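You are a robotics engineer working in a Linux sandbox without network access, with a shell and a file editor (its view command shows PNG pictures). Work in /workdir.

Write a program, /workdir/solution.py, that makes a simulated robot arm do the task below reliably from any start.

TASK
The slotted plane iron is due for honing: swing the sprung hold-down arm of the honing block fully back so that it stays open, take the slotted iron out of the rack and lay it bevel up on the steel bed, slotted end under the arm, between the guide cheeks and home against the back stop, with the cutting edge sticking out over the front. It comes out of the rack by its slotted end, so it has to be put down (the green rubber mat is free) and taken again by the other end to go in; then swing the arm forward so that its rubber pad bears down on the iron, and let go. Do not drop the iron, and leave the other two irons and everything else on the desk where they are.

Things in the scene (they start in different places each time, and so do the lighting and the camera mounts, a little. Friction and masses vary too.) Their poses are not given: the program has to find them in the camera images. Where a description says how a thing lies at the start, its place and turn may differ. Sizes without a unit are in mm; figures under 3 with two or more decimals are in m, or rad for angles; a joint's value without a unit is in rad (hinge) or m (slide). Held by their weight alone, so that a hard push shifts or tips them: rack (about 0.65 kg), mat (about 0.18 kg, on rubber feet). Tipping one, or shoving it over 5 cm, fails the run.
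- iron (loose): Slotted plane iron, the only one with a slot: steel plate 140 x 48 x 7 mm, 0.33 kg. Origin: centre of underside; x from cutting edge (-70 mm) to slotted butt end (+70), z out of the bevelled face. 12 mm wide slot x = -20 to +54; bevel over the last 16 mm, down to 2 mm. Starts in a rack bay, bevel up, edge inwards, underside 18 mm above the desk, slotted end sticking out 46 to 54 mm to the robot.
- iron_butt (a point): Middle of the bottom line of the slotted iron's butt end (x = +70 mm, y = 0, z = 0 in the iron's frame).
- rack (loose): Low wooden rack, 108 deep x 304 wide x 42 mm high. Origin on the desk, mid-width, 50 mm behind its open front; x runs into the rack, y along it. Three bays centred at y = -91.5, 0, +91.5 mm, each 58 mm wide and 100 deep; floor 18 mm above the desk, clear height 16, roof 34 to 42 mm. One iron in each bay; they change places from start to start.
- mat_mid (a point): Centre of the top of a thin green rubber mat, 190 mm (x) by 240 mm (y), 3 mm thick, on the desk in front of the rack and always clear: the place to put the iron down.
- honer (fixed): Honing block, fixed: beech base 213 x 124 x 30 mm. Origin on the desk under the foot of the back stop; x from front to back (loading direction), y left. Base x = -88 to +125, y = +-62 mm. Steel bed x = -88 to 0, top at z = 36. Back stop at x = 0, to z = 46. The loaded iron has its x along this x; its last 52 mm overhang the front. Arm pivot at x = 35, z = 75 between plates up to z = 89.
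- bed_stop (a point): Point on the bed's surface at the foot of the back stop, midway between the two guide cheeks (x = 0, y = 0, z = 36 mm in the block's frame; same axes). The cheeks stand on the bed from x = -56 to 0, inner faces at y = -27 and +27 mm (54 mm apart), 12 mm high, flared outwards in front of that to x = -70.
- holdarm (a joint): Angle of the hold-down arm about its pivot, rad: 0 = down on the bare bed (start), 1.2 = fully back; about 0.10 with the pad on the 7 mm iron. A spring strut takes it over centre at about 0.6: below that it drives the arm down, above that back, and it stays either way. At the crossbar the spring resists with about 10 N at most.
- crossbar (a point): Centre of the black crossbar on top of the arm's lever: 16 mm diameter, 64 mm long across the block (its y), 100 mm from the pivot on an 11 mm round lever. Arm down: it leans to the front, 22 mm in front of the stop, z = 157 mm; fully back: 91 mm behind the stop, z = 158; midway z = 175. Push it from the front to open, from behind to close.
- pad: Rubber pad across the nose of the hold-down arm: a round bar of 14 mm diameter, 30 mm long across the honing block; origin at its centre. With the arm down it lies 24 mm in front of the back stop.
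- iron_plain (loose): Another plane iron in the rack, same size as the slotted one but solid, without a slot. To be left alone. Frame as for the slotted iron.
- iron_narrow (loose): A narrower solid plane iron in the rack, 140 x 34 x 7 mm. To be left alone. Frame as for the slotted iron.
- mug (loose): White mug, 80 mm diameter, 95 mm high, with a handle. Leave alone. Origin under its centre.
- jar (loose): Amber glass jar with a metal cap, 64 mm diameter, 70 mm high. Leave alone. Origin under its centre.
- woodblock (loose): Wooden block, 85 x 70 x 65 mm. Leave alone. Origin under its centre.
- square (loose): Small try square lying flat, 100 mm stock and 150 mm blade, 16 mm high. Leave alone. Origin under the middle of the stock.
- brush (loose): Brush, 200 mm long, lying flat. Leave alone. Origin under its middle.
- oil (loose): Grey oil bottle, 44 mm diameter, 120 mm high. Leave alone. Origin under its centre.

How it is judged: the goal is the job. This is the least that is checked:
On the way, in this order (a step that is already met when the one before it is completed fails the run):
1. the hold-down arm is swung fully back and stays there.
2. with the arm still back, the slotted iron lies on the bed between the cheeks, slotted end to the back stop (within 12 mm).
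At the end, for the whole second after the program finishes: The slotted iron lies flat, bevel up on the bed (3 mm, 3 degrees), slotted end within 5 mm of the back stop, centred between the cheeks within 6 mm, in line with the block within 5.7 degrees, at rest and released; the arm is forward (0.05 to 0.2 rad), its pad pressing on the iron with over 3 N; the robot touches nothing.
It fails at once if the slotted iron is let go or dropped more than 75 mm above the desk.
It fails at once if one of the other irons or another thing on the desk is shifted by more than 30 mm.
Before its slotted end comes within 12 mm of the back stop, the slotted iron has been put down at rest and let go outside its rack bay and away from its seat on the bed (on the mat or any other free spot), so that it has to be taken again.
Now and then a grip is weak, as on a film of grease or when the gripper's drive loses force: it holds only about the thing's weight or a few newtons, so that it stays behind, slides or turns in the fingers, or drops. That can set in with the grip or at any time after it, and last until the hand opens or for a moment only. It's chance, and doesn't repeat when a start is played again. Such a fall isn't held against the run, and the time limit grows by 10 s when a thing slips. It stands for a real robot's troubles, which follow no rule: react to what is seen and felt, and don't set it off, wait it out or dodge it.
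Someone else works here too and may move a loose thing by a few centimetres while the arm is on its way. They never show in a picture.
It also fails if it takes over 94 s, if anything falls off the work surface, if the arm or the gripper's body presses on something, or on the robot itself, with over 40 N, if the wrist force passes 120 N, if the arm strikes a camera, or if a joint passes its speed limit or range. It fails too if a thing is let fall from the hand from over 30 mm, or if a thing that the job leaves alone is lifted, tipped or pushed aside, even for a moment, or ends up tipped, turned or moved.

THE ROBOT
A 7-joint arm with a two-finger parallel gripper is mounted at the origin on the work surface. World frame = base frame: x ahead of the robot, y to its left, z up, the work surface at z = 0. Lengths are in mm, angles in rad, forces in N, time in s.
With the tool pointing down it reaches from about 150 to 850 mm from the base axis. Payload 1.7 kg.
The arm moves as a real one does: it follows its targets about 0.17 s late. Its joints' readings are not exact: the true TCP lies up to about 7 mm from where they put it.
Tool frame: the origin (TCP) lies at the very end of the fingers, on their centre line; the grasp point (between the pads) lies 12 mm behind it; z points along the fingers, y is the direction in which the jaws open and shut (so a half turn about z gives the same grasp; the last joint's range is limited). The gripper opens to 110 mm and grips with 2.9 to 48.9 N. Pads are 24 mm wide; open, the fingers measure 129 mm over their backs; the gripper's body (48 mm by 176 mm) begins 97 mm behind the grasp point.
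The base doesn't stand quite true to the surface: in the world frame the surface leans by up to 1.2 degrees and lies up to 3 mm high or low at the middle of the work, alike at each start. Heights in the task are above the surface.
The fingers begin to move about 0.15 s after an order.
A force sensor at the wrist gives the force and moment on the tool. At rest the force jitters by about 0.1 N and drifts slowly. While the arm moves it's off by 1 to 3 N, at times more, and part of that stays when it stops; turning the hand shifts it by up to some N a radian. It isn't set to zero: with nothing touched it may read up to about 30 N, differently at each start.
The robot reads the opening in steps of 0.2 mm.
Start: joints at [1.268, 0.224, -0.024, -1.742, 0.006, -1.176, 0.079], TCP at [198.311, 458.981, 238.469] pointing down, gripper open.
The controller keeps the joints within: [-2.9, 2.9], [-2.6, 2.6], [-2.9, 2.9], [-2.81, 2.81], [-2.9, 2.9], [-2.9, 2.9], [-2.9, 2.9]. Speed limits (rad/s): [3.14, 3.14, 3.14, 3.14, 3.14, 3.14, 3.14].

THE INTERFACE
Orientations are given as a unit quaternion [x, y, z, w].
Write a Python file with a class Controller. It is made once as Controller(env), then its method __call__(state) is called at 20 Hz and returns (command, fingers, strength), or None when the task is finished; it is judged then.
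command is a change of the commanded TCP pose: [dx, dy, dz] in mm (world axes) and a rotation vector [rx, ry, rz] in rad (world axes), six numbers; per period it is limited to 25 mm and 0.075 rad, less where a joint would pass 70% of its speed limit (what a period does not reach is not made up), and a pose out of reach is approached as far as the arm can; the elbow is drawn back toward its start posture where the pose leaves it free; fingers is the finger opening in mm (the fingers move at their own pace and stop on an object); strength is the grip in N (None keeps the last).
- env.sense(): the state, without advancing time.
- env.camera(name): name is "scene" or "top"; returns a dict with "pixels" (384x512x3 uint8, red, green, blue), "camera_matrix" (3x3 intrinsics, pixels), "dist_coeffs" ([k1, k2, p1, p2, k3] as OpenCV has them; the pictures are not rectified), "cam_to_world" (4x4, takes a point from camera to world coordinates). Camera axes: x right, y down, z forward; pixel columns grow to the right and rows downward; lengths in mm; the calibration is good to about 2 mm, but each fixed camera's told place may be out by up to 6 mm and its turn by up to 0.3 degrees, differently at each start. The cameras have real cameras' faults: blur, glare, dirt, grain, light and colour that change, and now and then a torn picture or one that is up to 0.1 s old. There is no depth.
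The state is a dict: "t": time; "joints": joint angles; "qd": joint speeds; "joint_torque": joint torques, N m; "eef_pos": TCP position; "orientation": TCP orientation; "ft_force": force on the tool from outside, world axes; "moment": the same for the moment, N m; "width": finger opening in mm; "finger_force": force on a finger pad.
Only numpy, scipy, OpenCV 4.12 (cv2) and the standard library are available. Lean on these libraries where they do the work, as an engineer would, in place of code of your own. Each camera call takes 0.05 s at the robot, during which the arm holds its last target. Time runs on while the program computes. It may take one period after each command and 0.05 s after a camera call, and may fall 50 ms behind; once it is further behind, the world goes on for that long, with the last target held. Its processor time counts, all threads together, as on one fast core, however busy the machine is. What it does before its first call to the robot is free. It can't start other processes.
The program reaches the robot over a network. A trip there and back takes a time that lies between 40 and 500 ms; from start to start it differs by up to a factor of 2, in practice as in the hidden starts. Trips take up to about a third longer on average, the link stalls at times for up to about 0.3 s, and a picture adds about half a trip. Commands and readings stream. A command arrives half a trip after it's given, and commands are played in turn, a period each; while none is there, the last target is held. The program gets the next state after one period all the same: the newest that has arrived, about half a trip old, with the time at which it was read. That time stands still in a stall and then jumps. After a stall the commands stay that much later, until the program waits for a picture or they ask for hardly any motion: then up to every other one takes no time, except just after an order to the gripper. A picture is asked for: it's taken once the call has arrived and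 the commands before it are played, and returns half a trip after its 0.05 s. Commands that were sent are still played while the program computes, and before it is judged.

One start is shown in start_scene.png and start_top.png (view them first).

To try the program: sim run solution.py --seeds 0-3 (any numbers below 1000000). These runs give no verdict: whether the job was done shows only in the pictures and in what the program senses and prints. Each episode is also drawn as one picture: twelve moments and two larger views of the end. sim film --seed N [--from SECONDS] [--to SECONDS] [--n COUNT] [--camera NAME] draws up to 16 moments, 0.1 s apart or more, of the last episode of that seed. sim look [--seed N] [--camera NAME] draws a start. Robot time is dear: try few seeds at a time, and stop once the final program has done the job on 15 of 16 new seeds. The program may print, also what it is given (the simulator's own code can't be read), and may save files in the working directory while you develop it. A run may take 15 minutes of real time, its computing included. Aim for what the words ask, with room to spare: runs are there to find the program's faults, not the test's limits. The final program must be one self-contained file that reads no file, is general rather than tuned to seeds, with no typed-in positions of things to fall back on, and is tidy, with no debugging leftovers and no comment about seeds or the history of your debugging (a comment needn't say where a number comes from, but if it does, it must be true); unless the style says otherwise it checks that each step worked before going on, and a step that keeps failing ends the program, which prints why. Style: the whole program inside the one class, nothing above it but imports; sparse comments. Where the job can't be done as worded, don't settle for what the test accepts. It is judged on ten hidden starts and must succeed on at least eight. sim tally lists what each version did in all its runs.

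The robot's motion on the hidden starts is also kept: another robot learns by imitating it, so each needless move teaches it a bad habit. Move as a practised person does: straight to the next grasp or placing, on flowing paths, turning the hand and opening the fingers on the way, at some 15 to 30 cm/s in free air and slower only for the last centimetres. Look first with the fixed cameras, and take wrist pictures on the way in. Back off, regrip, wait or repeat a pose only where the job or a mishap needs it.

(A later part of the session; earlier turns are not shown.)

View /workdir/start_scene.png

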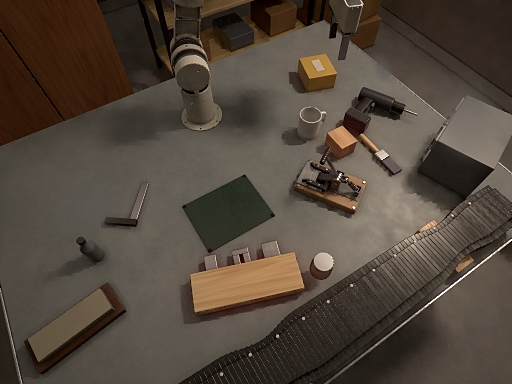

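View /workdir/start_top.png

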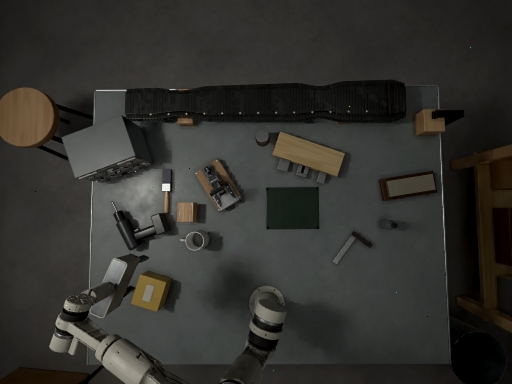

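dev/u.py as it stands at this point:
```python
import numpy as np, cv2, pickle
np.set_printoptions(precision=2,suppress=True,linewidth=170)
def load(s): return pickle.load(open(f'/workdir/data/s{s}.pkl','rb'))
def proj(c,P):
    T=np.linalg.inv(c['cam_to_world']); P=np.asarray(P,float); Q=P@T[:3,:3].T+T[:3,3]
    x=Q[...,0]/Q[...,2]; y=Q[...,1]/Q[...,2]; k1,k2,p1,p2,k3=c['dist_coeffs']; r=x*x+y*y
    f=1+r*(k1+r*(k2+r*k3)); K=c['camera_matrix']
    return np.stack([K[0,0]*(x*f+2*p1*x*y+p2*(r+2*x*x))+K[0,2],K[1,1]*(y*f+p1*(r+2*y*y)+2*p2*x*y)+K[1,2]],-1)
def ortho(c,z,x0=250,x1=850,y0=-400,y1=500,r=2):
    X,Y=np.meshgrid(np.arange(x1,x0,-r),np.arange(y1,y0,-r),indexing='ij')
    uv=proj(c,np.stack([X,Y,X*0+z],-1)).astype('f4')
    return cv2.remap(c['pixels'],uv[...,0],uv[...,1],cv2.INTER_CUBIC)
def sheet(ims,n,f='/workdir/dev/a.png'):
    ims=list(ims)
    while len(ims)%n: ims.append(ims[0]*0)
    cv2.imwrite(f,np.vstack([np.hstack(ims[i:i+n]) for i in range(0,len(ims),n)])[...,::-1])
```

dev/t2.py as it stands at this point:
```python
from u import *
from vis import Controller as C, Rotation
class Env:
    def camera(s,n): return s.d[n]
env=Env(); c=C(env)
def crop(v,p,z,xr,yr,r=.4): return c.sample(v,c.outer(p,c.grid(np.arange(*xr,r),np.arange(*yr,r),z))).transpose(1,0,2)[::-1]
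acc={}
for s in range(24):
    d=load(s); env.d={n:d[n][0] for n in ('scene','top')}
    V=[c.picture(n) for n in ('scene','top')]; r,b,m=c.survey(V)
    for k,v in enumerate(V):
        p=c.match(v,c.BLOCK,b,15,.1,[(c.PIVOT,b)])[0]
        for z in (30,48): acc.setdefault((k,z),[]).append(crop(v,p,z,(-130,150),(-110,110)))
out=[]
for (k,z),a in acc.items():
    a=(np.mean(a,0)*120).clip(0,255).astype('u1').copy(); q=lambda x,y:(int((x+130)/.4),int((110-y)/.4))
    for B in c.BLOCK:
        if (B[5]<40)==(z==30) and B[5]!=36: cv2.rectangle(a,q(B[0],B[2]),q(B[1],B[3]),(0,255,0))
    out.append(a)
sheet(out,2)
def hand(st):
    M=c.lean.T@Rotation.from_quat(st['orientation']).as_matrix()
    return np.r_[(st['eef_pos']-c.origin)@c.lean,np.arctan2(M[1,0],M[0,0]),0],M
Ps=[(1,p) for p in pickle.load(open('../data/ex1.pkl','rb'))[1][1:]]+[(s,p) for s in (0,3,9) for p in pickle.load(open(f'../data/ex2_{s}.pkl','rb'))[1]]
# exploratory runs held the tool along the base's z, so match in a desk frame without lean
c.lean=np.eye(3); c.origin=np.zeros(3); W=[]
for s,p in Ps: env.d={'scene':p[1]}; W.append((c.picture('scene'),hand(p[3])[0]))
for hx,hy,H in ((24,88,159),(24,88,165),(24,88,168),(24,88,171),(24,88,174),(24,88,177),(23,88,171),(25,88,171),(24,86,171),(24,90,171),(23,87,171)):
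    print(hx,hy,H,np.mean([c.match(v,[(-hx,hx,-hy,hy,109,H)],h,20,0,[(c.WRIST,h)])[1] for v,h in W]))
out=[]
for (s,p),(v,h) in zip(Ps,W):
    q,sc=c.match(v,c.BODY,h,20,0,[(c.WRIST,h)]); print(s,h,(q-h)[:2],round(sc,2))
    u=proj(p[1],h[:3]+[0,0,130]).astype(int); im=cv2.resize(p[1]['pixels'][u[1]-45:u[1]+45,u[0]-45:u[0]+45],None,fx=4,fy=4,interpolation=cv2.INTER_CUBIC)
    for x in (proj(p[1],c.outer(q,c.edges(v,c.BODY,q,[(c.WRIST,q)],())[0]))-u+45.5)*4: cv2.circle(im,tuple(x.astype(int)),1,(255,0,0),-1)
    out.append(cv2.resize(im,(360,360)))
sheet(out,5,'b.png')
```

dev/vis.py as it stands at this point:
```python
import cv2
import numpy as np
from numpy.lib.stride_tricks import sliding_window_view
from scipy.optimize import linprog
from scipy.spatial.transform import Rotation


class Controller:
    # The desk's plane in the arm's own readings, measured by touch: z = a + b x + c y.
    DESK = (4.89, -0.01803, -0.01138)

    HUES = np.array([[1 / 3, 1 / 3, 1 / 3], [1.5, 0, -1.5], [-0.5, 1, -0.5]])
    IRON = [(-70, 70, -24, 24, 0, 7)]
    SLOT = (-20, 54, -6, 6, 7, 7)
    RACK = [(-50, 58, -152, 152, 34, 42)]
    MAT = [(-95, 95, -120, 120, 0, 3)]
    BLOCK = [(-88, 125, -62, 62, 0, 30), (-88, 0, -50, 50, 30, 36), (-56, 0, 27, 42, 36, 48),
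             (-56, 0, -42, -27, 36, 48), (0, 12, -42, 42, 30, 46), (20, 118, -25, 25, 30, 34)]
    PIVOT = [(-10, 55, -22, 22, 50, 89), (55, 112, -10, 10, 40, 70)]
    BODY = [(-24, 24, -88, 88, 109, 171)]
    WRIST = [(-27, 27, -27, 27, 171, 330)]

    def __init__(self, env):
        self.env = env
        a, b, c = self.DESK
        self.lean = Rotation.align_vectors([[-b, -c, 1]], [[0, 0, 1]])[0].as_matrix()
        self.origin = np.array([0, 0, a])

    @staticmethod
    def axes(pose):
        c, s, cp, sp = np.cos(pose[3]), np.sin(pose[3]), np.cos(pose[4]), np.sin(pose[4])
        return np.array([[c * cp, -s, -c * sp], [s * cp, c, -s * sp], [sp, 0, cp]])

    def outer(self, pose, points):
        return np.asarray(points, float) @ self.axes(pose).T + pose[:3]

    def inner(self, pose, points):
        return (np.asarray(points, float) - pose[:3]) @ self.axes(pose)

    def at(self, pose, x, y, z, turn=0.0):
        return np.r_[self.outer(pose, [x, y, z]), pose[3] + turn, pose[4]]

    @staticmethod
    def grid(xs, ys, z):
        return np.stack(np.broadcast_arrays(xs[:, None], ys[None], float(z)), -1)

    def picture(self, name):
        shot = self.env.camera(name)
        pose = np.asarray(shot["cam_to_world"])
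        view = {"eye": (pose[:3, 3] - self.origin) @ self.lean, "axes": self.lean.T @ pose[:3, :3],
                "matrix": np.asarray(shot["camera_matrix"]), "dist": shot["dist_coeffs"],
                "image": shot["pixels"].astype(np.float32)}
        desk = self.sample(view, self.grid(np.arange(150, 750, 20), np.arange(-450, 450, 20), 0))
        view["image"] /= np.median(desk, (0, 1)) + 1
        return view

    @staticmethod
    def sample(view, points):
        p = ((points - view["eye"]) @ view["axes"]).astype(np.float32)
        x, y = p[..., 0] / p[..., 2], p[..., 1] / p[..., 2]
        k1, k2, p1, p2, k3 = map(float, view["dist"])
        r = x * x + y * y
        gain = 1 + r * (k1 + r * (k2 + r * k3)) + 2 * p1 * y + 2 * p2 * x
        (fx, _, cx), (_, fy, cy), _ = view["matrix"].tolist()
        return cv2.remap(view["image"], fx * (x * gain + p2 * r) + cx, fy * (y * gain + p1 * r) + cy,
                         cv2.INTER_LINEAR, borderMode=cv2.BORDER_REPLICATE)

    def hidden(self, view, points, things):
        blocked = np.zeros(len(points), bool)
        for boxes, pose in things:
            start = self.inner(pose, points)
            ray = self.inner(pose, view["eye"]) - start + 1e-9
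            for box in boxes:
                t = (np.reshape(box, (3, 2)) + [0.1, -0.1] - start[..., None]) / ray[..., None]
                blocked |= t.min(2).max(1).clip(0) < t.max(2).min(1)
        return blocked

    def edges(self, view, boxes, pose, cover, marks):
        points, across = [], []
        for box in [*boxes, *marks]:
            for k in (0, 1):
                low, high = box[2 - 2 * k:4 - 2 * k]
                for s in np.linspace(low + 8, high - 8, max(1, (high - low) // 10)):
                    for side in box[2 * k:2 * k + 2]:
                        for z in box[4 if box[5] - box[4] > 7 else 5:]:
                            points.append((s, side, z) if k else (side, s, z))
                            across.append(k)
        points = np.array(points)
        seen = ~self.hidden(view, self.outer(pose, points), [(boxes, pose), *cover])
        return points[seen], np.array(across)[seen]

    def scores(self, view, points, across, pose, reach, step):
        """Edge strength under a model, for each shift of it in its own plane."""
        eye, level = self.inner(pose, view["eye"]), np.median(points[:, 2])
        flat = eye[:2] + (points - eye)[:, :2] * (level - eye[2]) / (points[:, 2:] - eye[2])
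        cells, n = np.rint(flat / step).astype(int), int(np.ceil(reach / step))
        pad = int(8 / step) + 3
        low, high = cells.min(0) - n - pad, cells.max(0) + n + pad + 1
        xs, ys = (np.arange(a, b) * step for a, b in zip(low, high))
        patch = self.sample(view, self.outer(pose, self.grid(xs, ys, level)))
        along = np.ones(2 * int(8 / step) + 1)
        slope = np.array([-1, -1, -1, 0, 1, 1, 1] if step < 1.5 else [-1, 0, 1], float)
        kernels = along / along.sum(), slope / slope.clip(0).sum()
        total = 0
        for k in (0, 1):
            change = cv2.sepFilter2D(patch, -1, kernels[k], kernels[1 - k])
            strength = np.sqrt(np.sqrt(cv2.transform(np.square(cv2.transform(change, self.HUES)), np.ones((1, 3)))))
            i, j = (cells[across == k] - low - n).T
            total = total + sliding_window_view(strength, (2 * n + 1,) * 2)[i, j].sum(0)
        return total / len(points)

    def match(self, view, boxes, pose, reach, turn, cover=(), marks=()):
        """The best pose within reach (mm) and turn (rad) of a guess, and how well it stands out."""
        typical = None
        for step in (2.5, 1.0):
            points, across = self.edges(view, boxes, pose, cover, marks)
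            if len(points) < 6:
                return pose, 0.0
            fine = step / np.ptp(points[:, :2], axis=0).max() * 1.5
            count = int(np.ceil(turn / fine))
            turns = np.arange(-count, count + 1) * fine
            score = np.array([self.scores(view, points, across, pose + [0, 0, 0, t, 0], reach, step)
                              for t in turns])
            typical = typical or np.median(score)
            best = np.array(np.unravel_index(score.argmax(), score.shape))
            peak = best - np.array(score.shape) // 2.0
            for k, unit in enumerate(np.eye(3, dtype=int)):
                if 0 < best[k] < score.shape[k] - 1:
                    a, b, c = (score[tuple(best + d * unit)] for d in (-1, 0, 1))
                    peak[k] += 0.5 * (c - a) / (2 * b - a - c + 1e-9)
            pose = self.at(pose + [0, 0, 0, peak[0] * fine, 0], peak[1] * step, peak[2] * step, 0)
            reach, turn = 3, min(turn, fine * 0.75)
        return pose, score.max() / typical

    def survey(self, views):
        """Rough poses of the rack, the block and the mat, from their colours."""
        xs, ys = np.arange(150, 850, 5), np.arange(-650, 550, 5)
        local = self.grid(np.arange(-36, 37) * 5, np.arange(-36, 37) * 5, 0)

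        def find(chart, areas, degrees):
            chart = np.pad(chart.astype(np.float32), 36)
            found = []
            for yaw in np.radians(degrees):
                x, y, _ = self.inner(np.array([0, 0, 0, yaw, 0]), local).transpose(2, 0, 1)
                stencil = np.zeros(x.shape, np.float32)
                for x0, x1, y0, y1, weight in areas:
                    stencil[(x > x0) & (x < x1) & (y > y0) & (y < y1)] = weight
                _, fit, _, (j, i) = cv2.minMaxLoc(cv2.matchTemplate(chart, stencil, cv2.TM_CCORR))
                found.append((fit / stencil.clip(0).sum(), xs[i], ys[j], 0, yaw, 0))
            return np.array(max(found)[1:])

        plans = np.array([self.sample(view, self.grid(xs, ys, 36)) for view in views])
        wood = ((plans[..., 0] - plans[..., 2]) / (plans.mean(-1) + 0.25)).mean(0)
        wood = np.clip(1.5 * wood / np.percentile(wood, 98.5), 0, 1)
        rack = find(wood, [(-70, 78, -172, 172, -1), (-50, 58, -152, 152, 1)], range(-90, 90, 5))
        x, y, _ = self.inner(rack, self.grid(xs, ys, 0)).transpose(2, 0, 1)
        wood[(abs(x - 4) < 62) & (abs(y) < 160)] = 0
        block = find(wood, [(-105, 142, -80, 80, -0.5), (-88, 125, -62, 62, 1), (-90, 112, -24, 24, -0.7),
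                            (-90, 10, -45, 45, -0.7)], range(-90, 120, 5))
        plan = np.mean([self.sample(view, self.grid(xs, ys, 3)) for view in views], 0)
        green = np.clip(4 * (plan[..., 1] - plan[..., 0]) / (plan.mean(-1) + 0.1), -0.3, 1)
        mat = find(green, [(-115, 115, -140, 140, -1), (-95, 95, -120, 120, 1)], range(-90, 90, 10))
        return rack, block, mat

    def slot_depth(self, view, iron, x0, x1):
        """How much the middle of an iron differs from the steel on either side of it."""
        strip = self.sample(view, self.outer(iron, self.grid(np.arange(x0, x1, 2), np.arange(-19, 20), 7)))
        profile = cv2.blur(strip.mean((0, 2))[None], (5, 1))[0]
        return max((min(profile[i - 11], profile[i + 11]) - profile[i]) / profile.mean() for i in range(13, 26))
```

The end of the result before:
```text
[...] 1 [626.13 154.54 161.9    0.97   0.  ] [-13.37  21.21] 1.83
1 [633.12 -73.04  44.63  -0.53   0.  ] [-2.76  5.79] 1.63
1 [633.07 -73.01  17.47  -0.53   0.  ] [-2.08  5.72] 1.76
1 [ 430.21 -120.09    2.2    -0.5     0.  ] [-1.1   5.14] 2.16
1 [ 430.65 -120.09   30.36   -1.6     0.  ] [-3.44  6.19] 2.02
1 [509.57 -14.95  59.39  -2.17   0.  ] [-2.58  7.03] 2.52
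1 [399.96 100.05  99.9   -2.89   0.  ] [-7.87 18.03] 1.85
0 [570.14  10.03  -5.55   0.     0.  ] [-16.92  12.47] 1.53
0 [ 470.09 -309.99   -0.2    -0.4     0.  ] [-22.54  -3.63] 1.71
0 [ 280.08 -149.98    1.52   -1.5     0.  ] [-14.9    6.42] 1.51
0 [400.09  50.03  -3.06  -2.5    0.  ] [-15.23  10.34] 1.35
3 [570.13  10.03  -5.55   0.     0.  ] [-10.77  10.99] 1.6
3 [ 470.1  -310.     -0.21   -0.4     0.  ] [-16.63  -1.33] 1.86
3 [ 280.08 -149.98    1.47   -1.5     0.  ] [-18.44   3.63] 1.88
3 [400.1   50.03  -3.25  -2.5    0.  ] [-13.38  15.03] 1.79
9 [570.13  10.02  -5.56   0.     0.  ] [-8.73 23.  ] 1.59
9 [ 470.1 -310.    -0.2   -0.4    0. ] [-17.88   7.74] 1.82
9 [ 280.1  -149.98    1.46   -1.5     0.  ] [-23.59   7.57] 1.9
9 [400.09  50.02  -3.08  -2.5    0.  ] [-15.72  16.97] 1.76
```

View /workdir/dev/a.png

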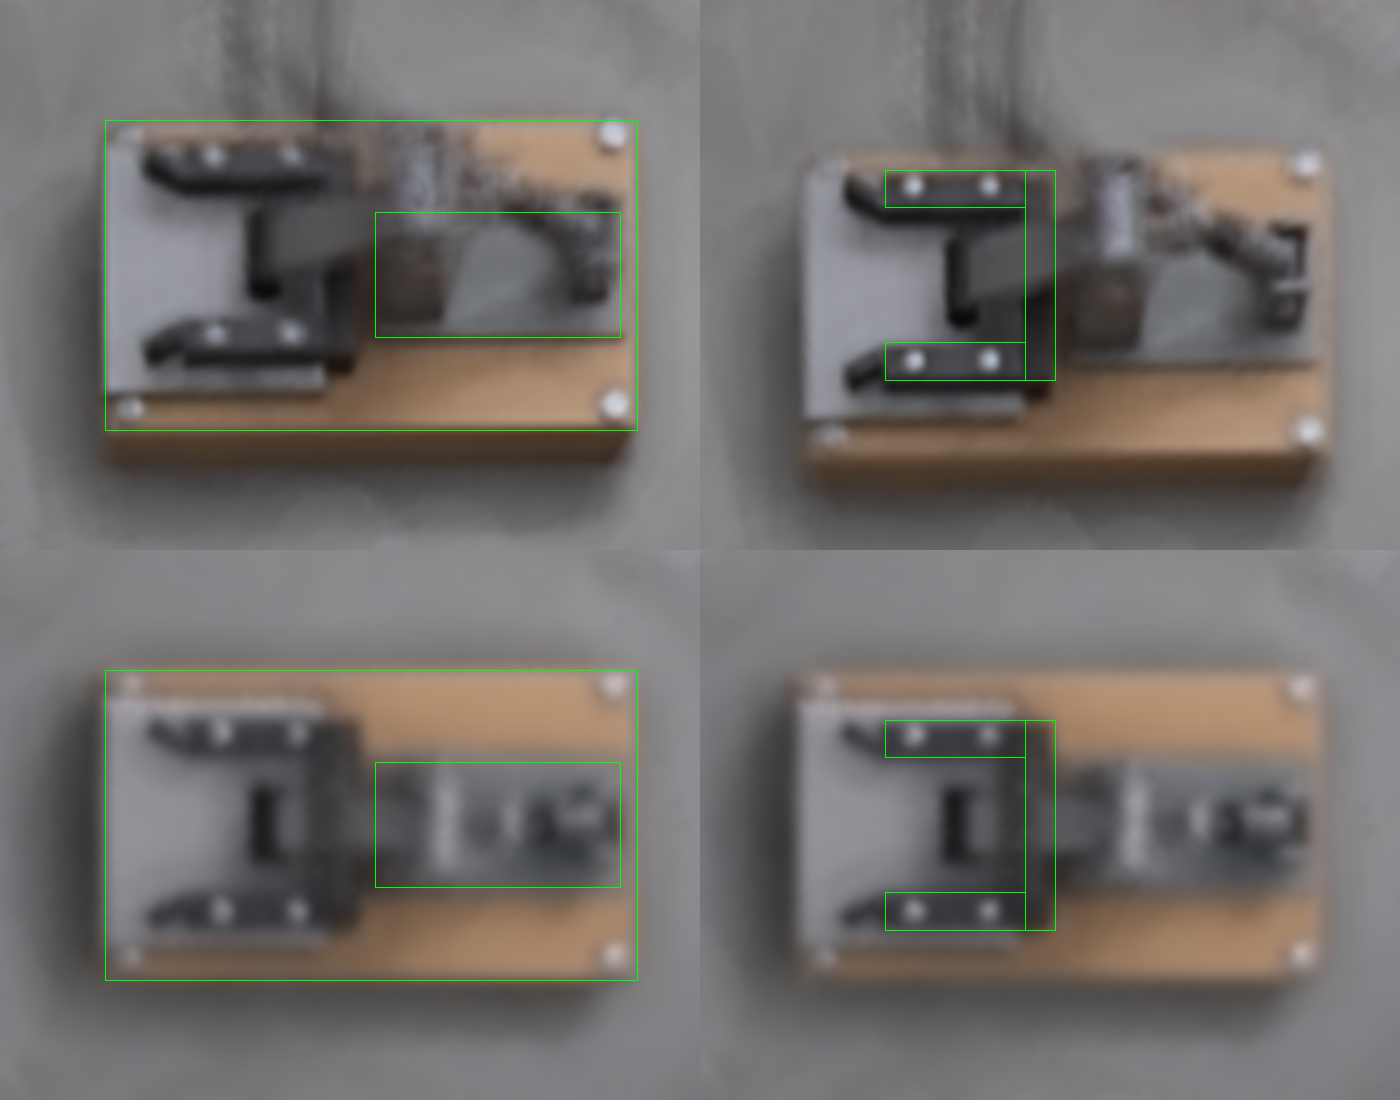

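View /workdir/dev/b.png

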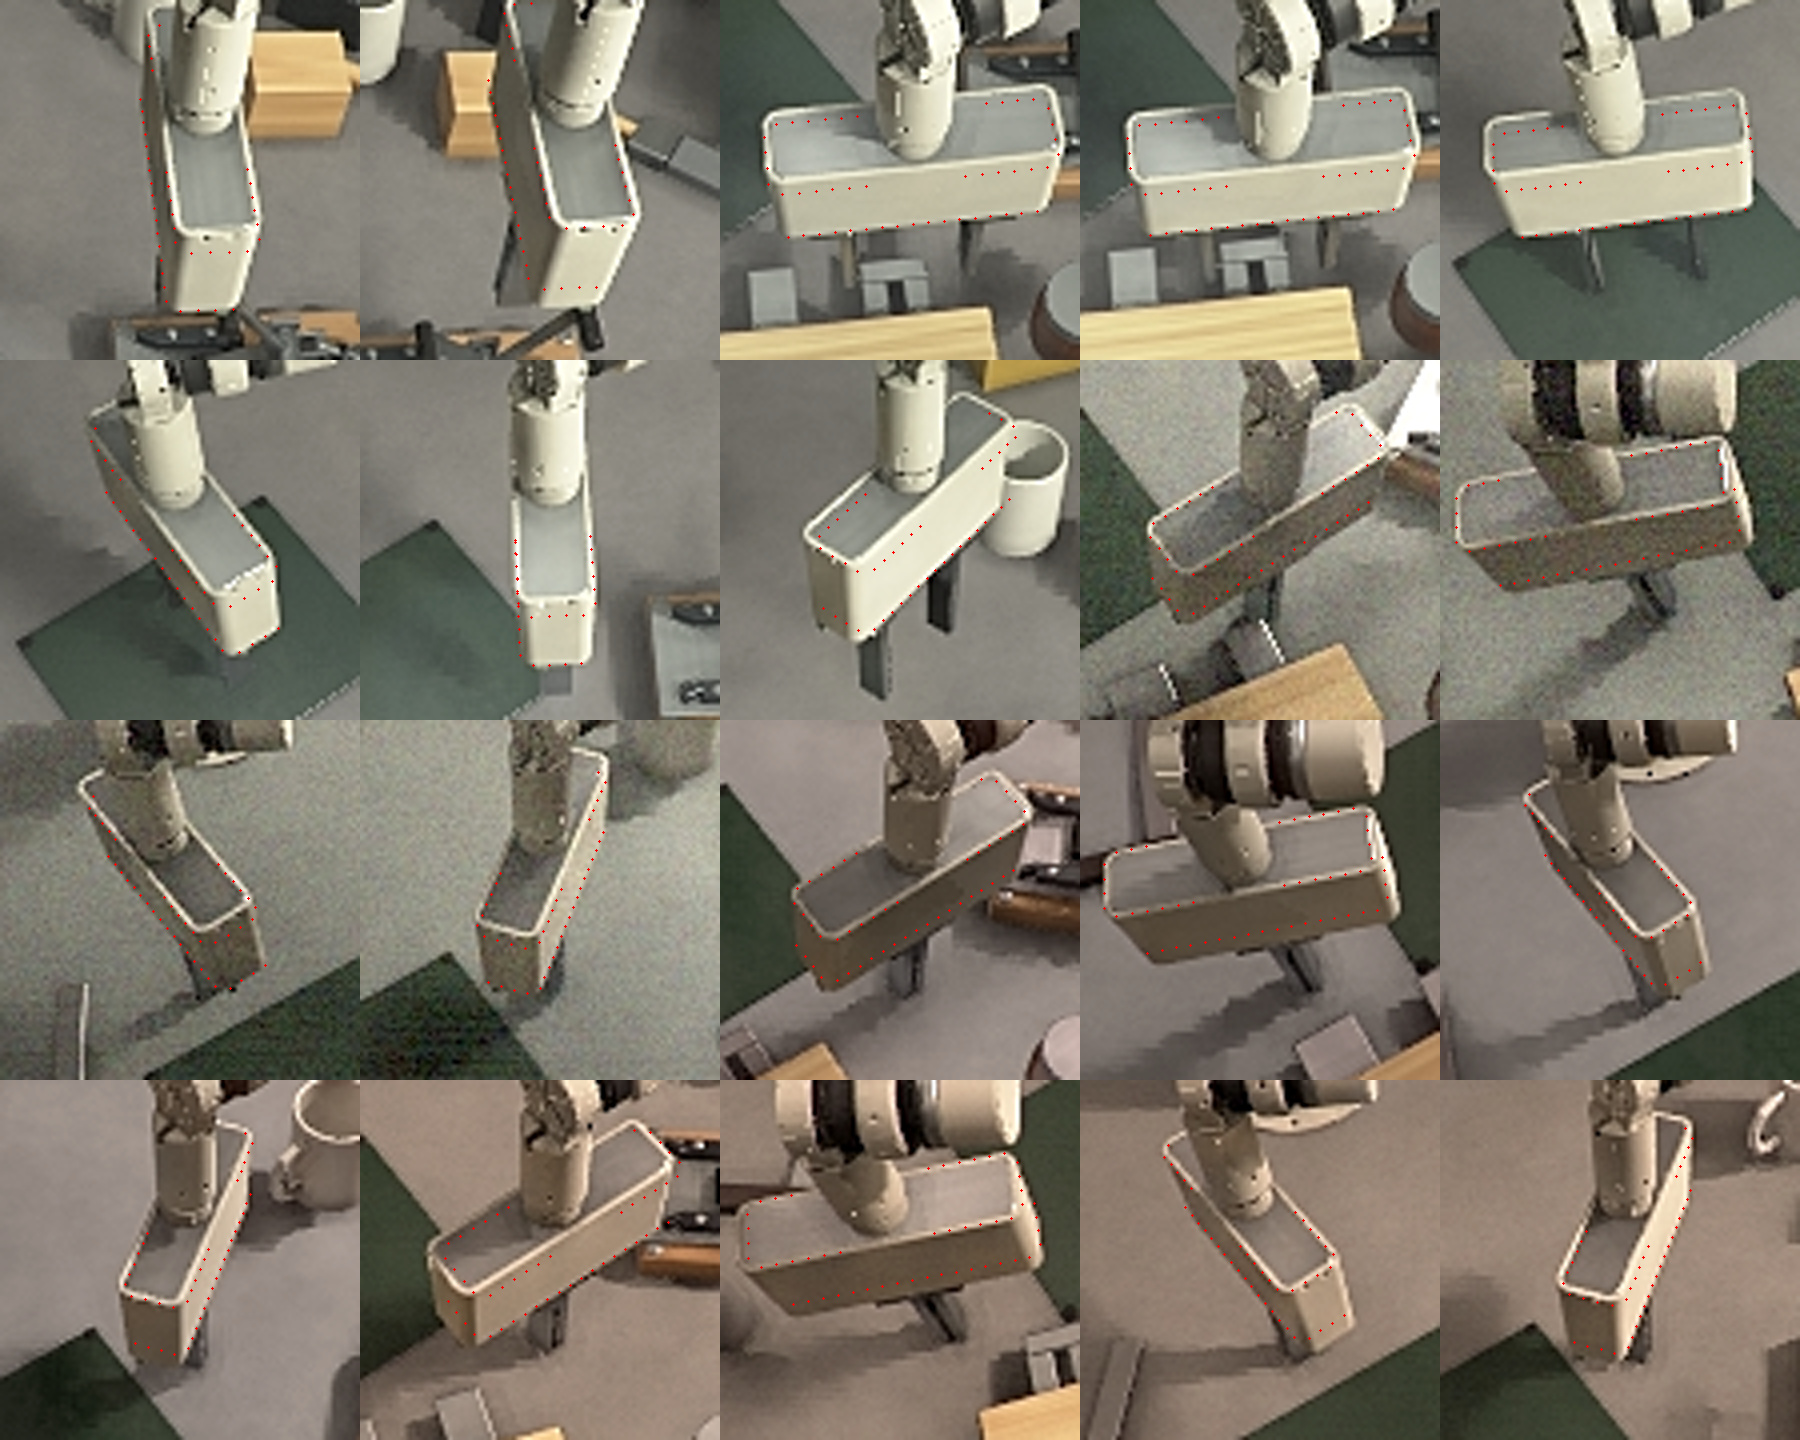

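```bash
cd /workdir/dev; python3 - <<'E'
s=open('t2.py').read()
a=s.index('acc={}');b=s.index('def hand');s=s[:a]+s[b:]
a=s.index('for hx,hy,H');b=s.index('out=[]')
s=s[:a]+'''res=[]
for H in (180,183,186,189,192):
  for hx,hy in ((24,88),(25,89),(23,87)):
   for rim in (0,3,4,5):
    mk=[(-hx+rim,hx-rim,-hy+rim,hy-rim,H,H)] if rim else []
    res.append((np.mean([c.match(v,[(-hx,hx,-hy,hy,109,H)],h,20,0,[([(-25,25,-25,25,H+1,330)],h)],mk)[1] for v,h in W]),H,hx,hy,rim))
for r in sorted(res)[-12:]: print(r)
c.BODY=[(-24,24,-88,88,109,185)]; c.WRIST=[(-25,25,-25,25,186,330)]; mk=[(-20,20,-84,84,185,185)]
'''+s[b:].replace("[(c.WRIST,h)])","[(c.WRIST,h)],mk)")
open('t3.py','w').write(s)
E
sed -i 's/(high - low) \/\/ 10)/int(high - low) \/\/ 10)/' vis.py; python3 t3.py
```

View /workdir/dev/b.png

```text
(np.float32(2.3072338), 186, 25, 89, 4)
(np.float32(2.3116262), 186, 25, 89, 5)
(np.float32(2.3201995), 189, 25, 89, 4)
(np.float32(2.3407383), 186, 23, 87, 0)
(np.float32(2.343637), 189, 25, 89, 5)
(np.float32(2.3445196), 189, 24, 88, 0)
(np.float32(2.3548322), 192, 25, 89, 0)
(np.float32(2.3561597), 186, 25, 89, 0)
(np.float32(2.3924062), 192, 24, 88, 0)
(np.float32(2.3991027), 189, 23, 87, 0)
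(np.float32(2.4008977), 189, 25, 89, 0)
(np.float32(2.4783487), 192, 23, 87, 0)
1 [572.16  75.92 145.16   0.97   0.  ] [-4.64 10.  ] 1.99
1 [626.13 154.54 161.9    0.97   0.  ] [-8.57 15.53] 2.27
1 [633.12 -73.04  44.63  -0.53   0.  ] [-3.31  6.1 ] 2.3
1 [633.07 -73.01  17.47  -0.53   0.  ] [-3.    5.73] 2.35
1 [ 430.21 -120.09    2.2    -0.5     0.  ] [-2.77  4.63] 2.62
1 [ 430.65 -120.09   30.36   -1.6     0.  ] [-6.1   5.66] 2.21
1 [509.57 -14.95  59.39  -2.17   0.  ] [-4.19  7.68] 2.82
1 [399.96 100.05  99.9   -2.89   0.  ] [-5.59  8.77] 2.23
0 [570.14  10.03  -5.55   0.     0.  ] [-9.77  8.68] 1.81
0 [ 470.09 -309.99   -0.2    -0.4     0.  ] [-14.69   1.22] 1.9
0 [ 280.08 -149.98    1.52   -1.5     0.  ] [-17.74   4.65] 2.07
0 [400.09  50.03  -3.06  -2.5    0.  ] [-14.58  11.47] 1.77
3 [570.13  10.03  -5.55   0.     0.  ] [-5.45  7.26] 2.05
3 [ 470.1  -310.     -0.21   -0.4     0.  ] [-7.02  0.97] 2.18
3 [ 280.08 -149.98    1.47   -1.5     0.  ] [-9.01  3.23] 2.23
3 [400.1   50.03  -3.25  -2.5    0.  ] [-7.76  8.29] 1.98
9 [570.13  10.02  -5.56   0.     0.  ] [-8.99 11.47] 2.02
9 [ 470.1 -310.    -0.2   -0.4    0. ] [-10.17   5.15] 2.15
9 [ 280.1  -149.98    1.46   -1.5     0.  ] [-14.05   7.02] 2.13
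9 [400.09  50.02  -3.08  -2.5    0.  ] [-12.78  11.59] 2.26
```

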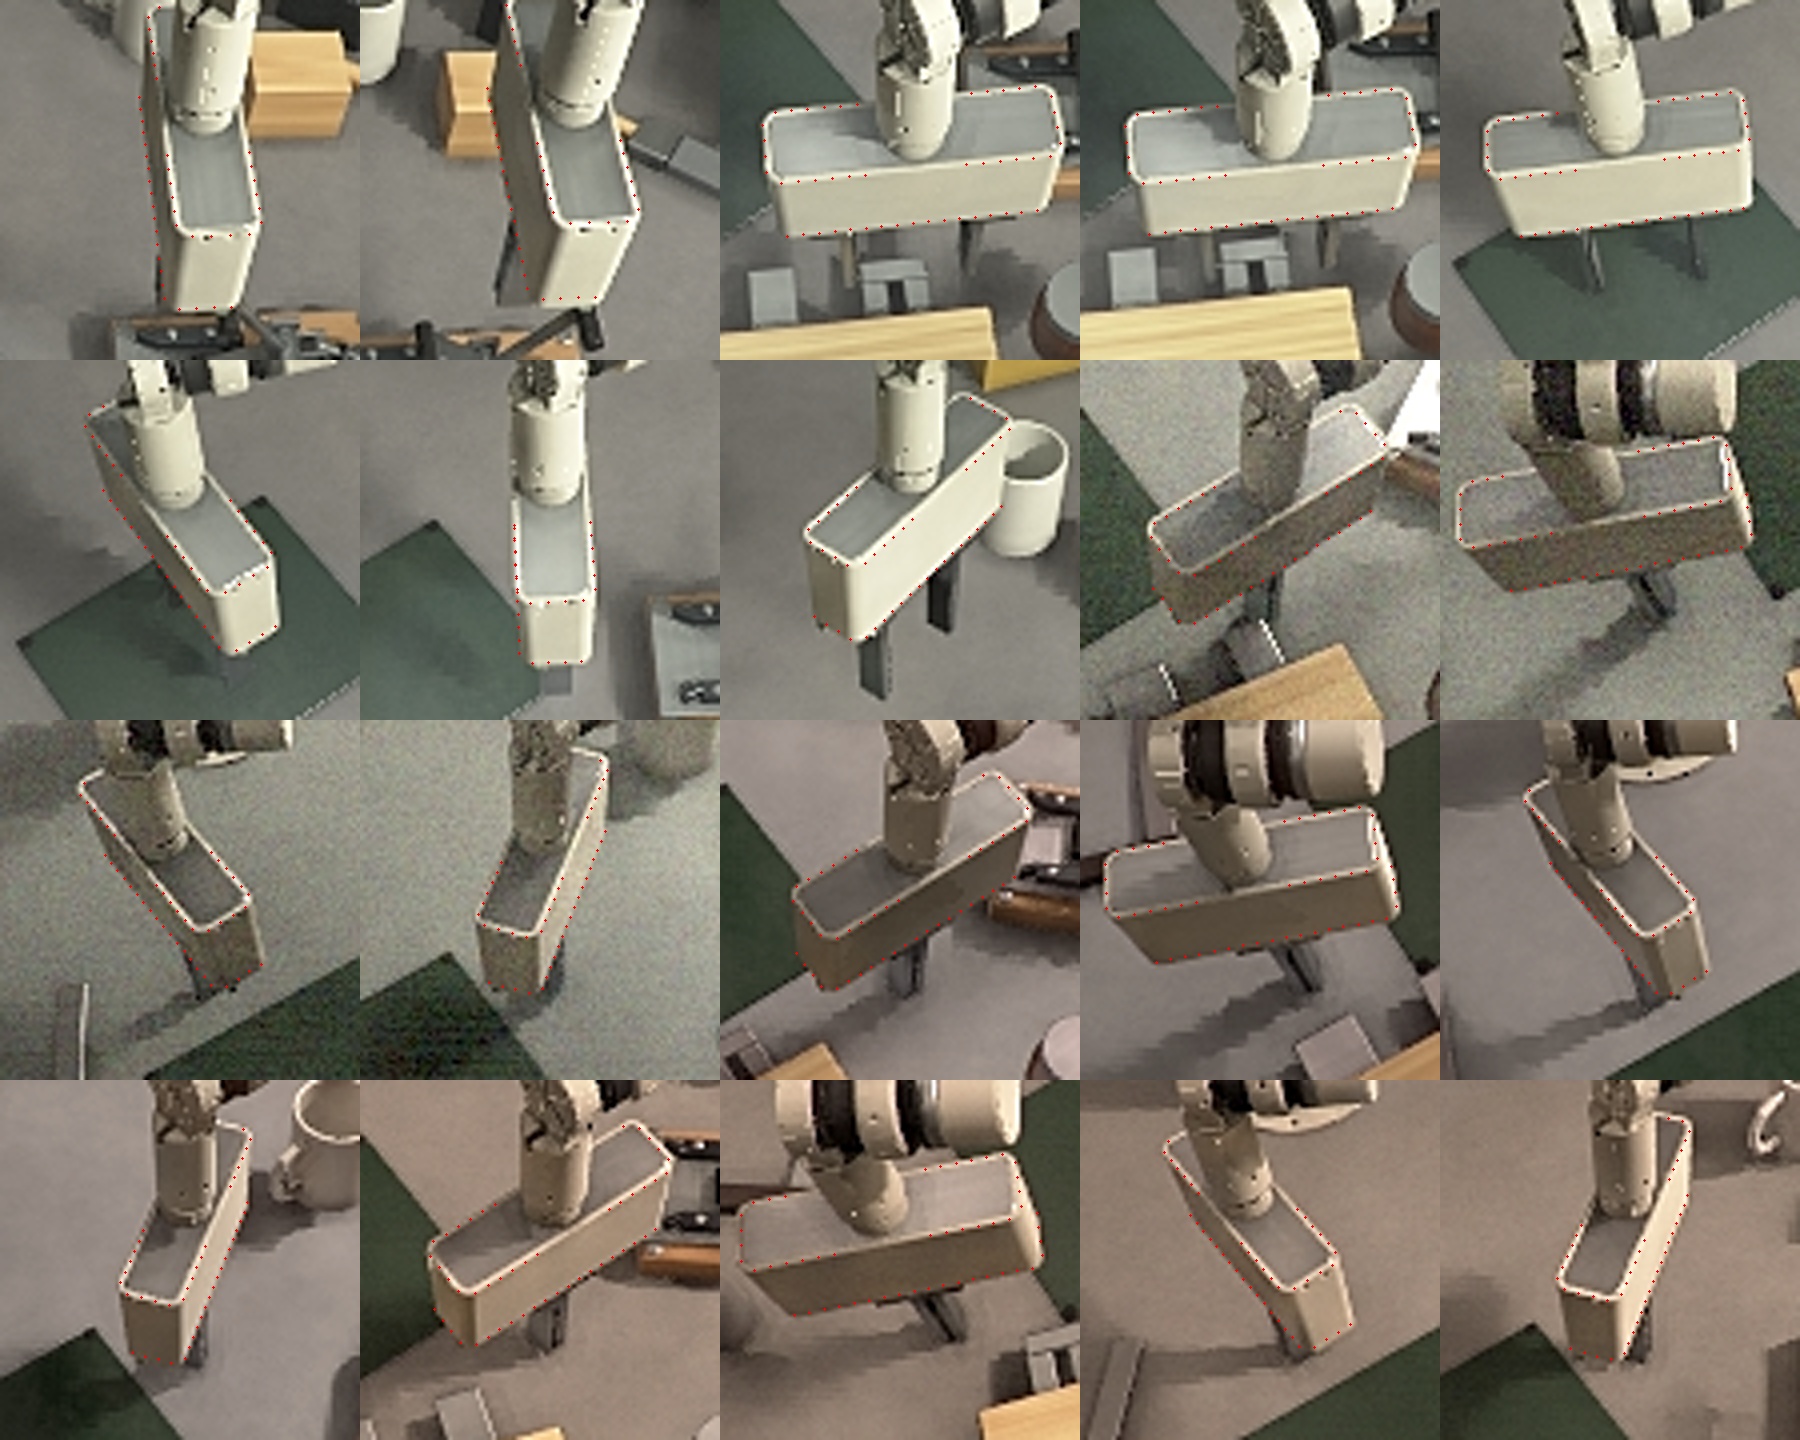

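```bash
cd /workdir; cat > solution.py <<'E'
import cv2
import numpy as np
from numpy.lib.stride_tricks import sliding_window_view
from scipy.spatial.transform import Rotation


class Controller:
    """Loads the slotted plane iron into the honing block.

    A pose is (x, y, z, yaw, pitch) in a frame that lies in the desk. Things are placed as the scene
    camera sees them; each look also finds the gripper's body, which ties that view to the arm.
    """

    # The desk's plane in the arm's own readings, measured by touch: z = a + b x + c y.
    DESK = (4.89, -0.01803, -0.01138)

    # Shapes, as boxes (x0, x1, y0, y1, z0, z1) in each thing's own frame.
    IRON = [(-70, 70, -24, 24, 0, 7)]
    SLOT = [(-20, 54, -6, 6, 7, 7)]
    RACK = [(-50, 58, -152, 152, 34, 42)]
    RACK_FLOOR = [(-50, 58, -152, 152, 0, 18)]
    MAT = [(-95, 95, -120, 120, 0, 3)]
    BLOCK = [(-88, 125, -62, 62, 0, 30), (-88, 0, -50, 50, 30, 36), (-56, 0, 27, 42, 36, 48),
             (-56, 0, -42, -27, 36, 48), (0, 12, -42, 42, 30, 46), (20, 118, -25, 25, 30, 34)]
    PIVOT = [(-10, 55, -22, 22, 50, 89), (55, 112, -10, 10, 40, 70)]
    BODY = [(-25, 25, -89, 89, 109, 186)]
    RIM = [(-20, 20, -84, 84, 186, 186)]
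    WRIST = [(-25, 25, -25, 25, 187, 330)]
    HUES = np.array([[1 / 3, 1 / 3, 1 / 3], [1.5, 0, -1.5], [-0.5, 1, -0.5]])

    BUTT_GRIP, EDGE_GRIP, TIP_GAP = 47, -42, 1.0
    OPEN, FIRM = 72, 48
    PERIOD, FAST, CARRY, NEAR, SPIN = 0.05, 270, 190, 80, 1.25
    TRIES = 4

    def __init__(self, env):
        self.env = env
        a, b, c = self.DESK
        self.lean = Rotation.align_vectors([[-b, -c, 1]], [[0, 0, 1]])[0].as_matrix()
        self.origin = np.array([0, 0, a])
        self.target = None
        self.fingers, self.strength = 110, self.FIRM
        self.steps = self.job()

    def __call__(self, state):
        self.read(state)
        try:
            pose = next(self.steps)
        except StopIteration:
            return None
        except RuntimeError as reason:
            print(f"Stopped: {reason}")
            return None
        turn = Rotation.from_matrix(self.axes(pose) @ self.axes(self.target).T).as_rotvec()
        command = np.r_[self.lean @ (pose - self.target)[:3], self.lean @ turn]
        self.target = np.array(pose)
        return command, self.fingers, self.strength

    def read(self, state):
        self.state = state
        ahead = -self.lean.T @ Rotation.from_quat(state["orientation"]).as_matrix()[:, 0]
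        near = np.pi if self.target is None else self.target[3]
        yaw = near + (np.arctan2(ahead[1], ahead[0]) - near + np.pi) % (2 * np.pi) - np.pi
        self.hand = np.r_[(state["eef_pos"] - self.origin) @ self.lean, yaw, np.arcsin(ahead[2])]
        self.force = state["ft_force"] @ self.lean
        self.moment = state["moment"] @ self.lean
        if self.target is None:
            self.target = self.hand.copy()
            side = self.axes(self.hand) * [-1, 1, -1]
            self.roll = Rotation.from_matrix(self.lean @ side) * Rotation.from_quat(state["orientation"]).inv()

    # The job

    def job(self):
        self.survey()
        for step in (self.open_arm, self.unload, self.load, self.close_arm):
            for _ in range(self.TRIES):
                trouble = yield from step()
                if not trouble:
                    break
                print(f"{step.__name__}: {trouble}")
            else:
                raise RuntimeError(f"{step.__name__} keeps failing: {trouble}")
#JOB#

    # Motion
#MOTION#

    # Geometry
#GEOM#

    # Vision
#VISION#
E
python3 - <<'E'
s=open('/workdir/solution.py').read(); v=open('/workdir/dev/vis.py').read()
geom=v[v.index('    @staticmethod\n    def axes'):v.index('    def picture')]
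vis=v[v.index('    def picture'):v.index('    def survey')]
rough=v[v.index('    def survey'):v.index('    def slot_depth')].replace('def survey','def rough_poses')
slot=v[v.index('    def slot_depth'):]
job='''
    def open_arm(self):
        self.fingers = 0
        start = self.pusher(0, -20, np.pi)
        ahead = self.reach(self.block, -72, 0, 178, np.pi)
        if self.target[2] < 180:
            yield from self.move([(self.raised(self.target, 190), self.FAST)])
        arc = [(self.pusher(angle, -20, np.pi), self.NEAR) for angle in np.linspace(0, 0.85, 6)]
        hover = self.hover(self.BUTT_GRIP)
        away = self.raised(0.55 * arc[-1][0] + 0.45 * hover, 175)
        legs = [(ahead, self.FAST), (self.at(start, 12, 0, 0), 160), *arc, (away, self.FAST, self.OPEN),
                (self.raised(hover, 95), self.FAST), (hover, 160)]
        yield from self.move(legs)
        top = self.picture("top")
        yield from self.look()
        if self.lever_side([top, self.view]) < 0:
            return "the hold-down arm did not stay back"

    def unload(self):
        trouble = yield from self.take(self.BUTT_GRIP)
        if trouble:
            return trouble
        grip = self.target
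        depth = self.inner(self.rack, self.outer(self.iron, [-70, 0, 0]))[0] + 50
        lifted = self.at(grip, 0, 0, 3.5)
        clear = self.at(lifted, max(depth + 12, 5), 0, 0)
        spot = np.r_[self.mat[:2] - 18 * self.axes(self.rack)[:2, 0], 3, self.block[3], 0]
        rest = self.reach(spot, self.BUTT_GRIP, 0, self.TIP_GAP + 0.3)
        rise = self.raised(self.at(clear, 15, 0, 0, -0.1), 33)
        legs = [(lifted, 25), (clear, 130), (rise, 130), (self.raised(rest, 33), self.CARRY),
                (self.raised(rest, 9), self.NEAR), (rest, 20)]
        yield from self.move(legs, self.slipped)
        yield from self.settle()
        self.iron = spot
        yield from self.release()
        yield from self.move([(self.raised(self.target, 20), self.NEAR)], stop=False)

    def load(self):
        trouble = yield from self.take(self.EDGE_GRIP)
        if trouble:
            return trouble
        length = 70 - self.EDGE_GRIP
        line_up = self.reach(self.block, -length - 96, 0, 46)
        legs = [(self.raised(self.target, 20), self.NEAR), (self.raised(0.6 * self.target + 0.4 * line_up, 44), self.CARRY),
                (line_up, self.CARRY)]
        yield from self.move(legs, self.slipped)
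        yield from self.look()
        print(self.lever_side([self.view]))
        yield from self.slide_home(length)
        yield from self.release()
        self.view = self.picture("scene")

    def slide_home(self, length):
        height = 36 + self.TIP_GAP
        free, frame = self.force.copy(), self.axes(self.block)
        yield from self.move([(self.reach(self.block, -length - 76, 0, height + 2.5), 60)], stop=False)
        while True:
            x, y, z = self.inner(self.block, self.target[:3] + self.offset[:3])
            actual = self.inner(self.block, self.hand[:3] + self.offset[:3])[0]
            back, side, up = (self.force - free) @ frame
            if back < -6 or actual + length > 6:
                break
            speed = np.clip(-(x + length) * 4, 10, 20 if abs(side) > 3 else 60)
            x = min(x + speed * self.PERIOD, max(x, actual + speed * 0.45))
            y += 0.25 * np.sign(side) * (abs(side) > 3)
            if x + length > -30 and up < 3:
                z = max(z - 0.2, height + 0.4)
            yield self.reach(self.block, x, y, z)
        print("home", actual + length, y, z, back, side, up)
        yield self.reach(self.block, actual, y, z)
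        yield from self.settle()

    def close_arm(self):
        start = self.pusher(1.2, 20)
        legs = [(self.raised(self.target, 60), 150), (self.reach(self.block, -70, 0, 150), self.FAST, 0),
                (self.reach(self.block, 20, 0, 190), self.FAST), (self.reach(self.block, 122, 0, 190), self.FAST),
                (self.at(start, 14, 0, 0), 160)]
        legs += [(self.pusher(angle, 20), self.NEAR) for angle in np.linspace(1.2, 0.38, 6)]
        legs.append((self.at(legs[-1][0], 10, 0, 45), 160))
        yield from self.move(legs)
        yield from self.look()
        if self.lever_side([self.view]) > 0:
            return "the hold-down arm did not come forward"

    def take(self, along):
        hover = self.hover(along)
        if np.linalg.norm((hover - self.target)[:3]) > 12:
            yield from self.move([(hover, self.CARRY)])
            yield from self.look()
        self.find_iron()
        grip = self.reach(self.iron, along, 0, self.TIP_GAP)
        yield from self.move([(self.at(grip, 0, 0, 12), 110), (grip, 50)])
        yield from self.settle()
        self.fingers, self.strength = 30, self.FIRM
        yield from self.wait(1.2, lambda: self.state["finger_force"] > 0.8 * self.FIRM)
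        if abs(self.state["width"] - 48) > 3:
            return "the fingers did not close on the iron"

    def release(self):
        self.fingers = self.OPEN - 6
        yield from self.wait(1.2, lambda: self.state["width"] > 56)

    def slipped(self):
        return self.state["width"] < 42

    def hover(self, along):
        return self.raised(self.reach(self.iron, along, 0, 0), 58 if self.iron[2] > 10 else 22)

    def pusher(self, angle, side, turn=0.0):
        x, z = self.crossbar(angle)
        return self.reach(self.block, x + side, 0, z - 14, turn)
'''
motion='''
    def move(self, legs, guard=None, stop=True):
        """Flow through legs of (pose, speed[, opening]); true if the guard cut the move short."""
        path, orders = [self.target], {}
        for pose, speed, *opening in legs:
            change = pose - path[-1]
            time = max(np.linalg.norm(change[:3]) / speed, np.linalg.norm(change[3:]) / self.SPIN)
            if opening:
                orders[len(path) + 4] = opening[0]
            path += list(np.linspace(path[-1], pose, int(np.ceil(time / self.PERIOD)) + 1)[1:])
        blend = np.hanning(9)[1:-1]
        path = sliding_window_view(np.pad(path, ((5, 6), (0, 0)), "edge"), 7, 0) @ blend / blend.sum()
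        for i, pose in enumerate(path):
            if guard and guard():
                return True
            self.fingers = orders.get(i, self.fingers)
            yield pose
        return False

    def wait(self, seconds, done):
        for _ in range(round(seconds / self.PERIOD)):
            if done():
                return True
            yield self.target
        return False

    def settle(self):
        yield from self.wait(1.0, lambda: np.linalg.norm((self.hand - self.target) * [1, 1, 1, 100, 100]) < 1.2)
'''
geom+='''    @staticmethod
    def raised(pose, z):
        return np.r_[pose[:2], z, pose[3:]]

    @staticmethod
    def crossbar(angle):
        return 35 + 100 * np.sin(angle - 0.607), 75 + 100 * np.cos(angle - 0.607)

    def reach(self, thing, x, y, z, turn=0.0):
        return self.at(thing, x, y, z, turn) - self.offset
'''
vis='''    def survey(self):
        views = [self.picture("scene"), self.picture("top")]
        rack, block, mat = self.rough_poses(views)
        racks = [self.match(view, self.RACK, rack, 18, 0.07)[0] for view in views]
        shift = (racks[0] - racks[1]) * [1, 1, 0, 0, 0]
        self.rack, self.offset = racks[0], shift / 2
        self.block = self.match(views[0], self.BLOCK, block + shift / 2, 15, 0.1, [(self.PIVOT, block)])[0]
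        self.mat = self.match(views[0], self.MAT, mat, 18, 0.1)[0]
        slots = {y: sum(self.slot_depth(view, self.at(pose, -30, y, 18, np.pi), 30, 48)
                        for view, pose in zip(views, racks)) for y in (-91.5, 0, 91.5)}
        self.bay = max(slots, key=slots.get)
        self.iron = self.at(self.rack, -30, self.bay, 18, np.pi)
        self.top_shift = -shift

    def look(self):
        yield from self.settle()
        self.view = self.picture("scene")
        hand = self.target + self.offset
        seen, quality = self.match(self.view, self.BODY, hand, 15, 0, [(self.WRIST, hand)], self.RIM)
        self.offset = (seen - self.target) * [1, 1, 0, 0, 0]
        print("offset", self.offset, quality)

    def hand_cover(self):
        w = self.state["width"] / 2
        fingers = [(-14, 14, w, w + 10, 0, 109), (-14, 14, -w - 10, -w, 0, 109)]
        return self.BODY + self.WRIST + fingers, self.target + self.offset

    def find_iron(self):
        cover = [self.hand_cover()]
        if self.iron[2] > 10:
            self.rack, quality = self.match(self.view, self.RACK, self.rack, 45, 0.25, cover)
            self.iron = self.at(self.rack, -30, self.bay, 18, np.pi)
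            seen, quality = self.match(self.view, self.IRON, self.iron, 8, 0, cover + [(self.RACK, self.rack)], self.SLOT)
            print("iron in rack", self.inner(self.iron, seen[:3]), quality)
            self.iron = self.at(self.iron, self.inner(self.iron, seen[:3])[0], 0, 0)
        else:
            seen, quality = self.match(self.view, self.IRON, self.iron, 50, 0.5, cover, self.SLOT)
            print("iron", self.inner(self.iron, seen[:3]), seen[3] - self.iron[3], quality)
            self.iron = seen

    def lever_side(self, views):
        """Positive if the crossbar is seen at the back, negative if at the front."""
        def darkness(view, angle):
            x, z = self.crossbar(angle)
            strip = self.sample(view, self.outer(self.block, self.grid(x + np.arange(-30, 31), np.arange(-24, 25, 3), z)))
            profile = cv2.blur(np.median(strip.mean(2), 1)[None], (7, 1))[0]
            return max(1 - profile[i] / min(profile[i - 15], profile[i + 15]) for i in range(18, 43))
        print("lever", [[round(float(darkness(view, a)), 2) for a in (1.2, 0.05)] for view in views])
        return sum(darkness(view, 1.2) - darkness(view, 0.05) for view in views)

'''+vis+rough+slot
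s=s.replace('#JOB#\n',job).replace('#MOTION#\n',motion).replace('#GEOM#\n','\n'+geom).replace('#VISION#\n','\n'+vis)
s=s.replace('''            side = self.axes(self.hand) * [-1, 1, -1]
            self.roll = Rotation.from_matrix(self.lean @ side) * Rotation.from_quat(state["orientation"]).inv()
''','''            self.aim = tool
''').replace('''        ahead = -self.lean.T @ Rotation.from_quat(state["orientation"]).as_matrix()[:, 0]
''','''        tool = self.lean.T @ Rotation.from_quat(state["orientation"]).as_matrix() * [-1, 1, -1]
        ahead = tool[:, 0]
''').replace('self.axes(self.target).T).as_rotvec()','self.aim.T).as_rotvec()').replace('self.target = np.array(pose)','self.target, self.aim = np.array(pose), self.axes(pose)')
open('/workdir/solution.py','w').write(s)
E
cat > dev/hook.py <<'E'


import pickle as _pk, os as _os, builtins as _b
np.set_printoptions(precision=2, suppress=True, linewidth=160)
_Base = Controller
_me = []
def print(*a): _b.print('%5.2f' % _me[0].state['t'], *[round(float(x), 2) if isinstance(x, (float, np.floating)) else x for x in a])
class _Env:
    def __init__(s, env, c): s.env, s.c = env, c
    def sense(s): return s.env.sense()
    def camera(s, n):
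        r = s.env.camera(n); c = s.c
        c.pics.append(dict(name=n, shot=r, t=c.state['t'], width=c.state['width'], where=c.where(), **{k: np.copy(getattr(c, k)) for k in ('target', 'offset', 'iron', 'rack', 'block', 'mat') if hasattr(c, k)}))
        return r
class Controller(_Base):
    def __init__(s, env):
        s.log, s.pics = [], []; _me[:] = [s]
        super().__init__(_Env(env, s))
    def where(s):
        g, n = s.steps, []
        while g is not None and hasattr(g, 'gi_code'):
            n.append(g.gi_code.co_name)
            try: g = g.gi_yieldfrom
            except Exception: break
        return '/'.join(n[1:])
    def tweak(s, r): return r
    def __call__(s, st):
        try: r = super().__call__(st)
        except Exception:
            import traceback; _b.print(traceback.format_exc()); r = None
        if r is not None: r = s.tweak(r)
        s.log.append(dict(st, target=s.target, hand=s.hand, force=s.force, mom=s.moment, where=s.where(), fingers=s.fingers))
        if r is None or st['t'] > 90: _pk.dump((s.log, s.pics), open('/workdir/data/last.pkl', 'wb'))
        return r
E
cat > dev/go.sh <<'E'
#!/bin/bash
# go.sh "seeds" [extra hook]
cd /workdir; cat solution.py dev/hook.py $2 > dev/dev_run.py
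for s in $1; do rm -f data/last.pkl; sim run dev/dev_run.py --seeds $s | grep -v '^1 run\|printed:' | sed 's/(forces smoothed.*limit)//'; [ -f data/last.pkl ] && mv data/last.pkl data/r$s$TAG.pkl; done
E
chmod +x dev/go.sh
cat > dev/tr.py <<'E'
from u import *
import sys
L,P=pickle.load(open(f'/workdir/data/r{sys.argv[1]}.pkl','rb')); a,b,n=float(sys.argv[2]),float(sys.argv[3]),int(sys.argv[4])
for l in L[::n]:
    if a<=l['t']<=b:
        c,s=np.cos(l['hand'][3]),np.sin(l['hand'][3]); R=np.array([[c,-s,0],[s,c,0],[0,0,1]])
        f=lambda v,p:' '.join(f'%.{p}f'%x for x in v)
        print('%.2f'%l['t'],l['where'],'|',f(l['hand'][:3],1),f(l['hand'][3:4],2),'| e',f((l['target']-l['hand'])[:3]@R,1),'| F',f((l['force']-L[0]['force'])@R,1),'| M',f((l['mom']-L[0]['mom'])@R,2),'| w %.1f %.0f'%(l['width'],l['finger_force']))
E
dev/go.sh 3; cd dev; python3 tr.py 3 0 99 2
```

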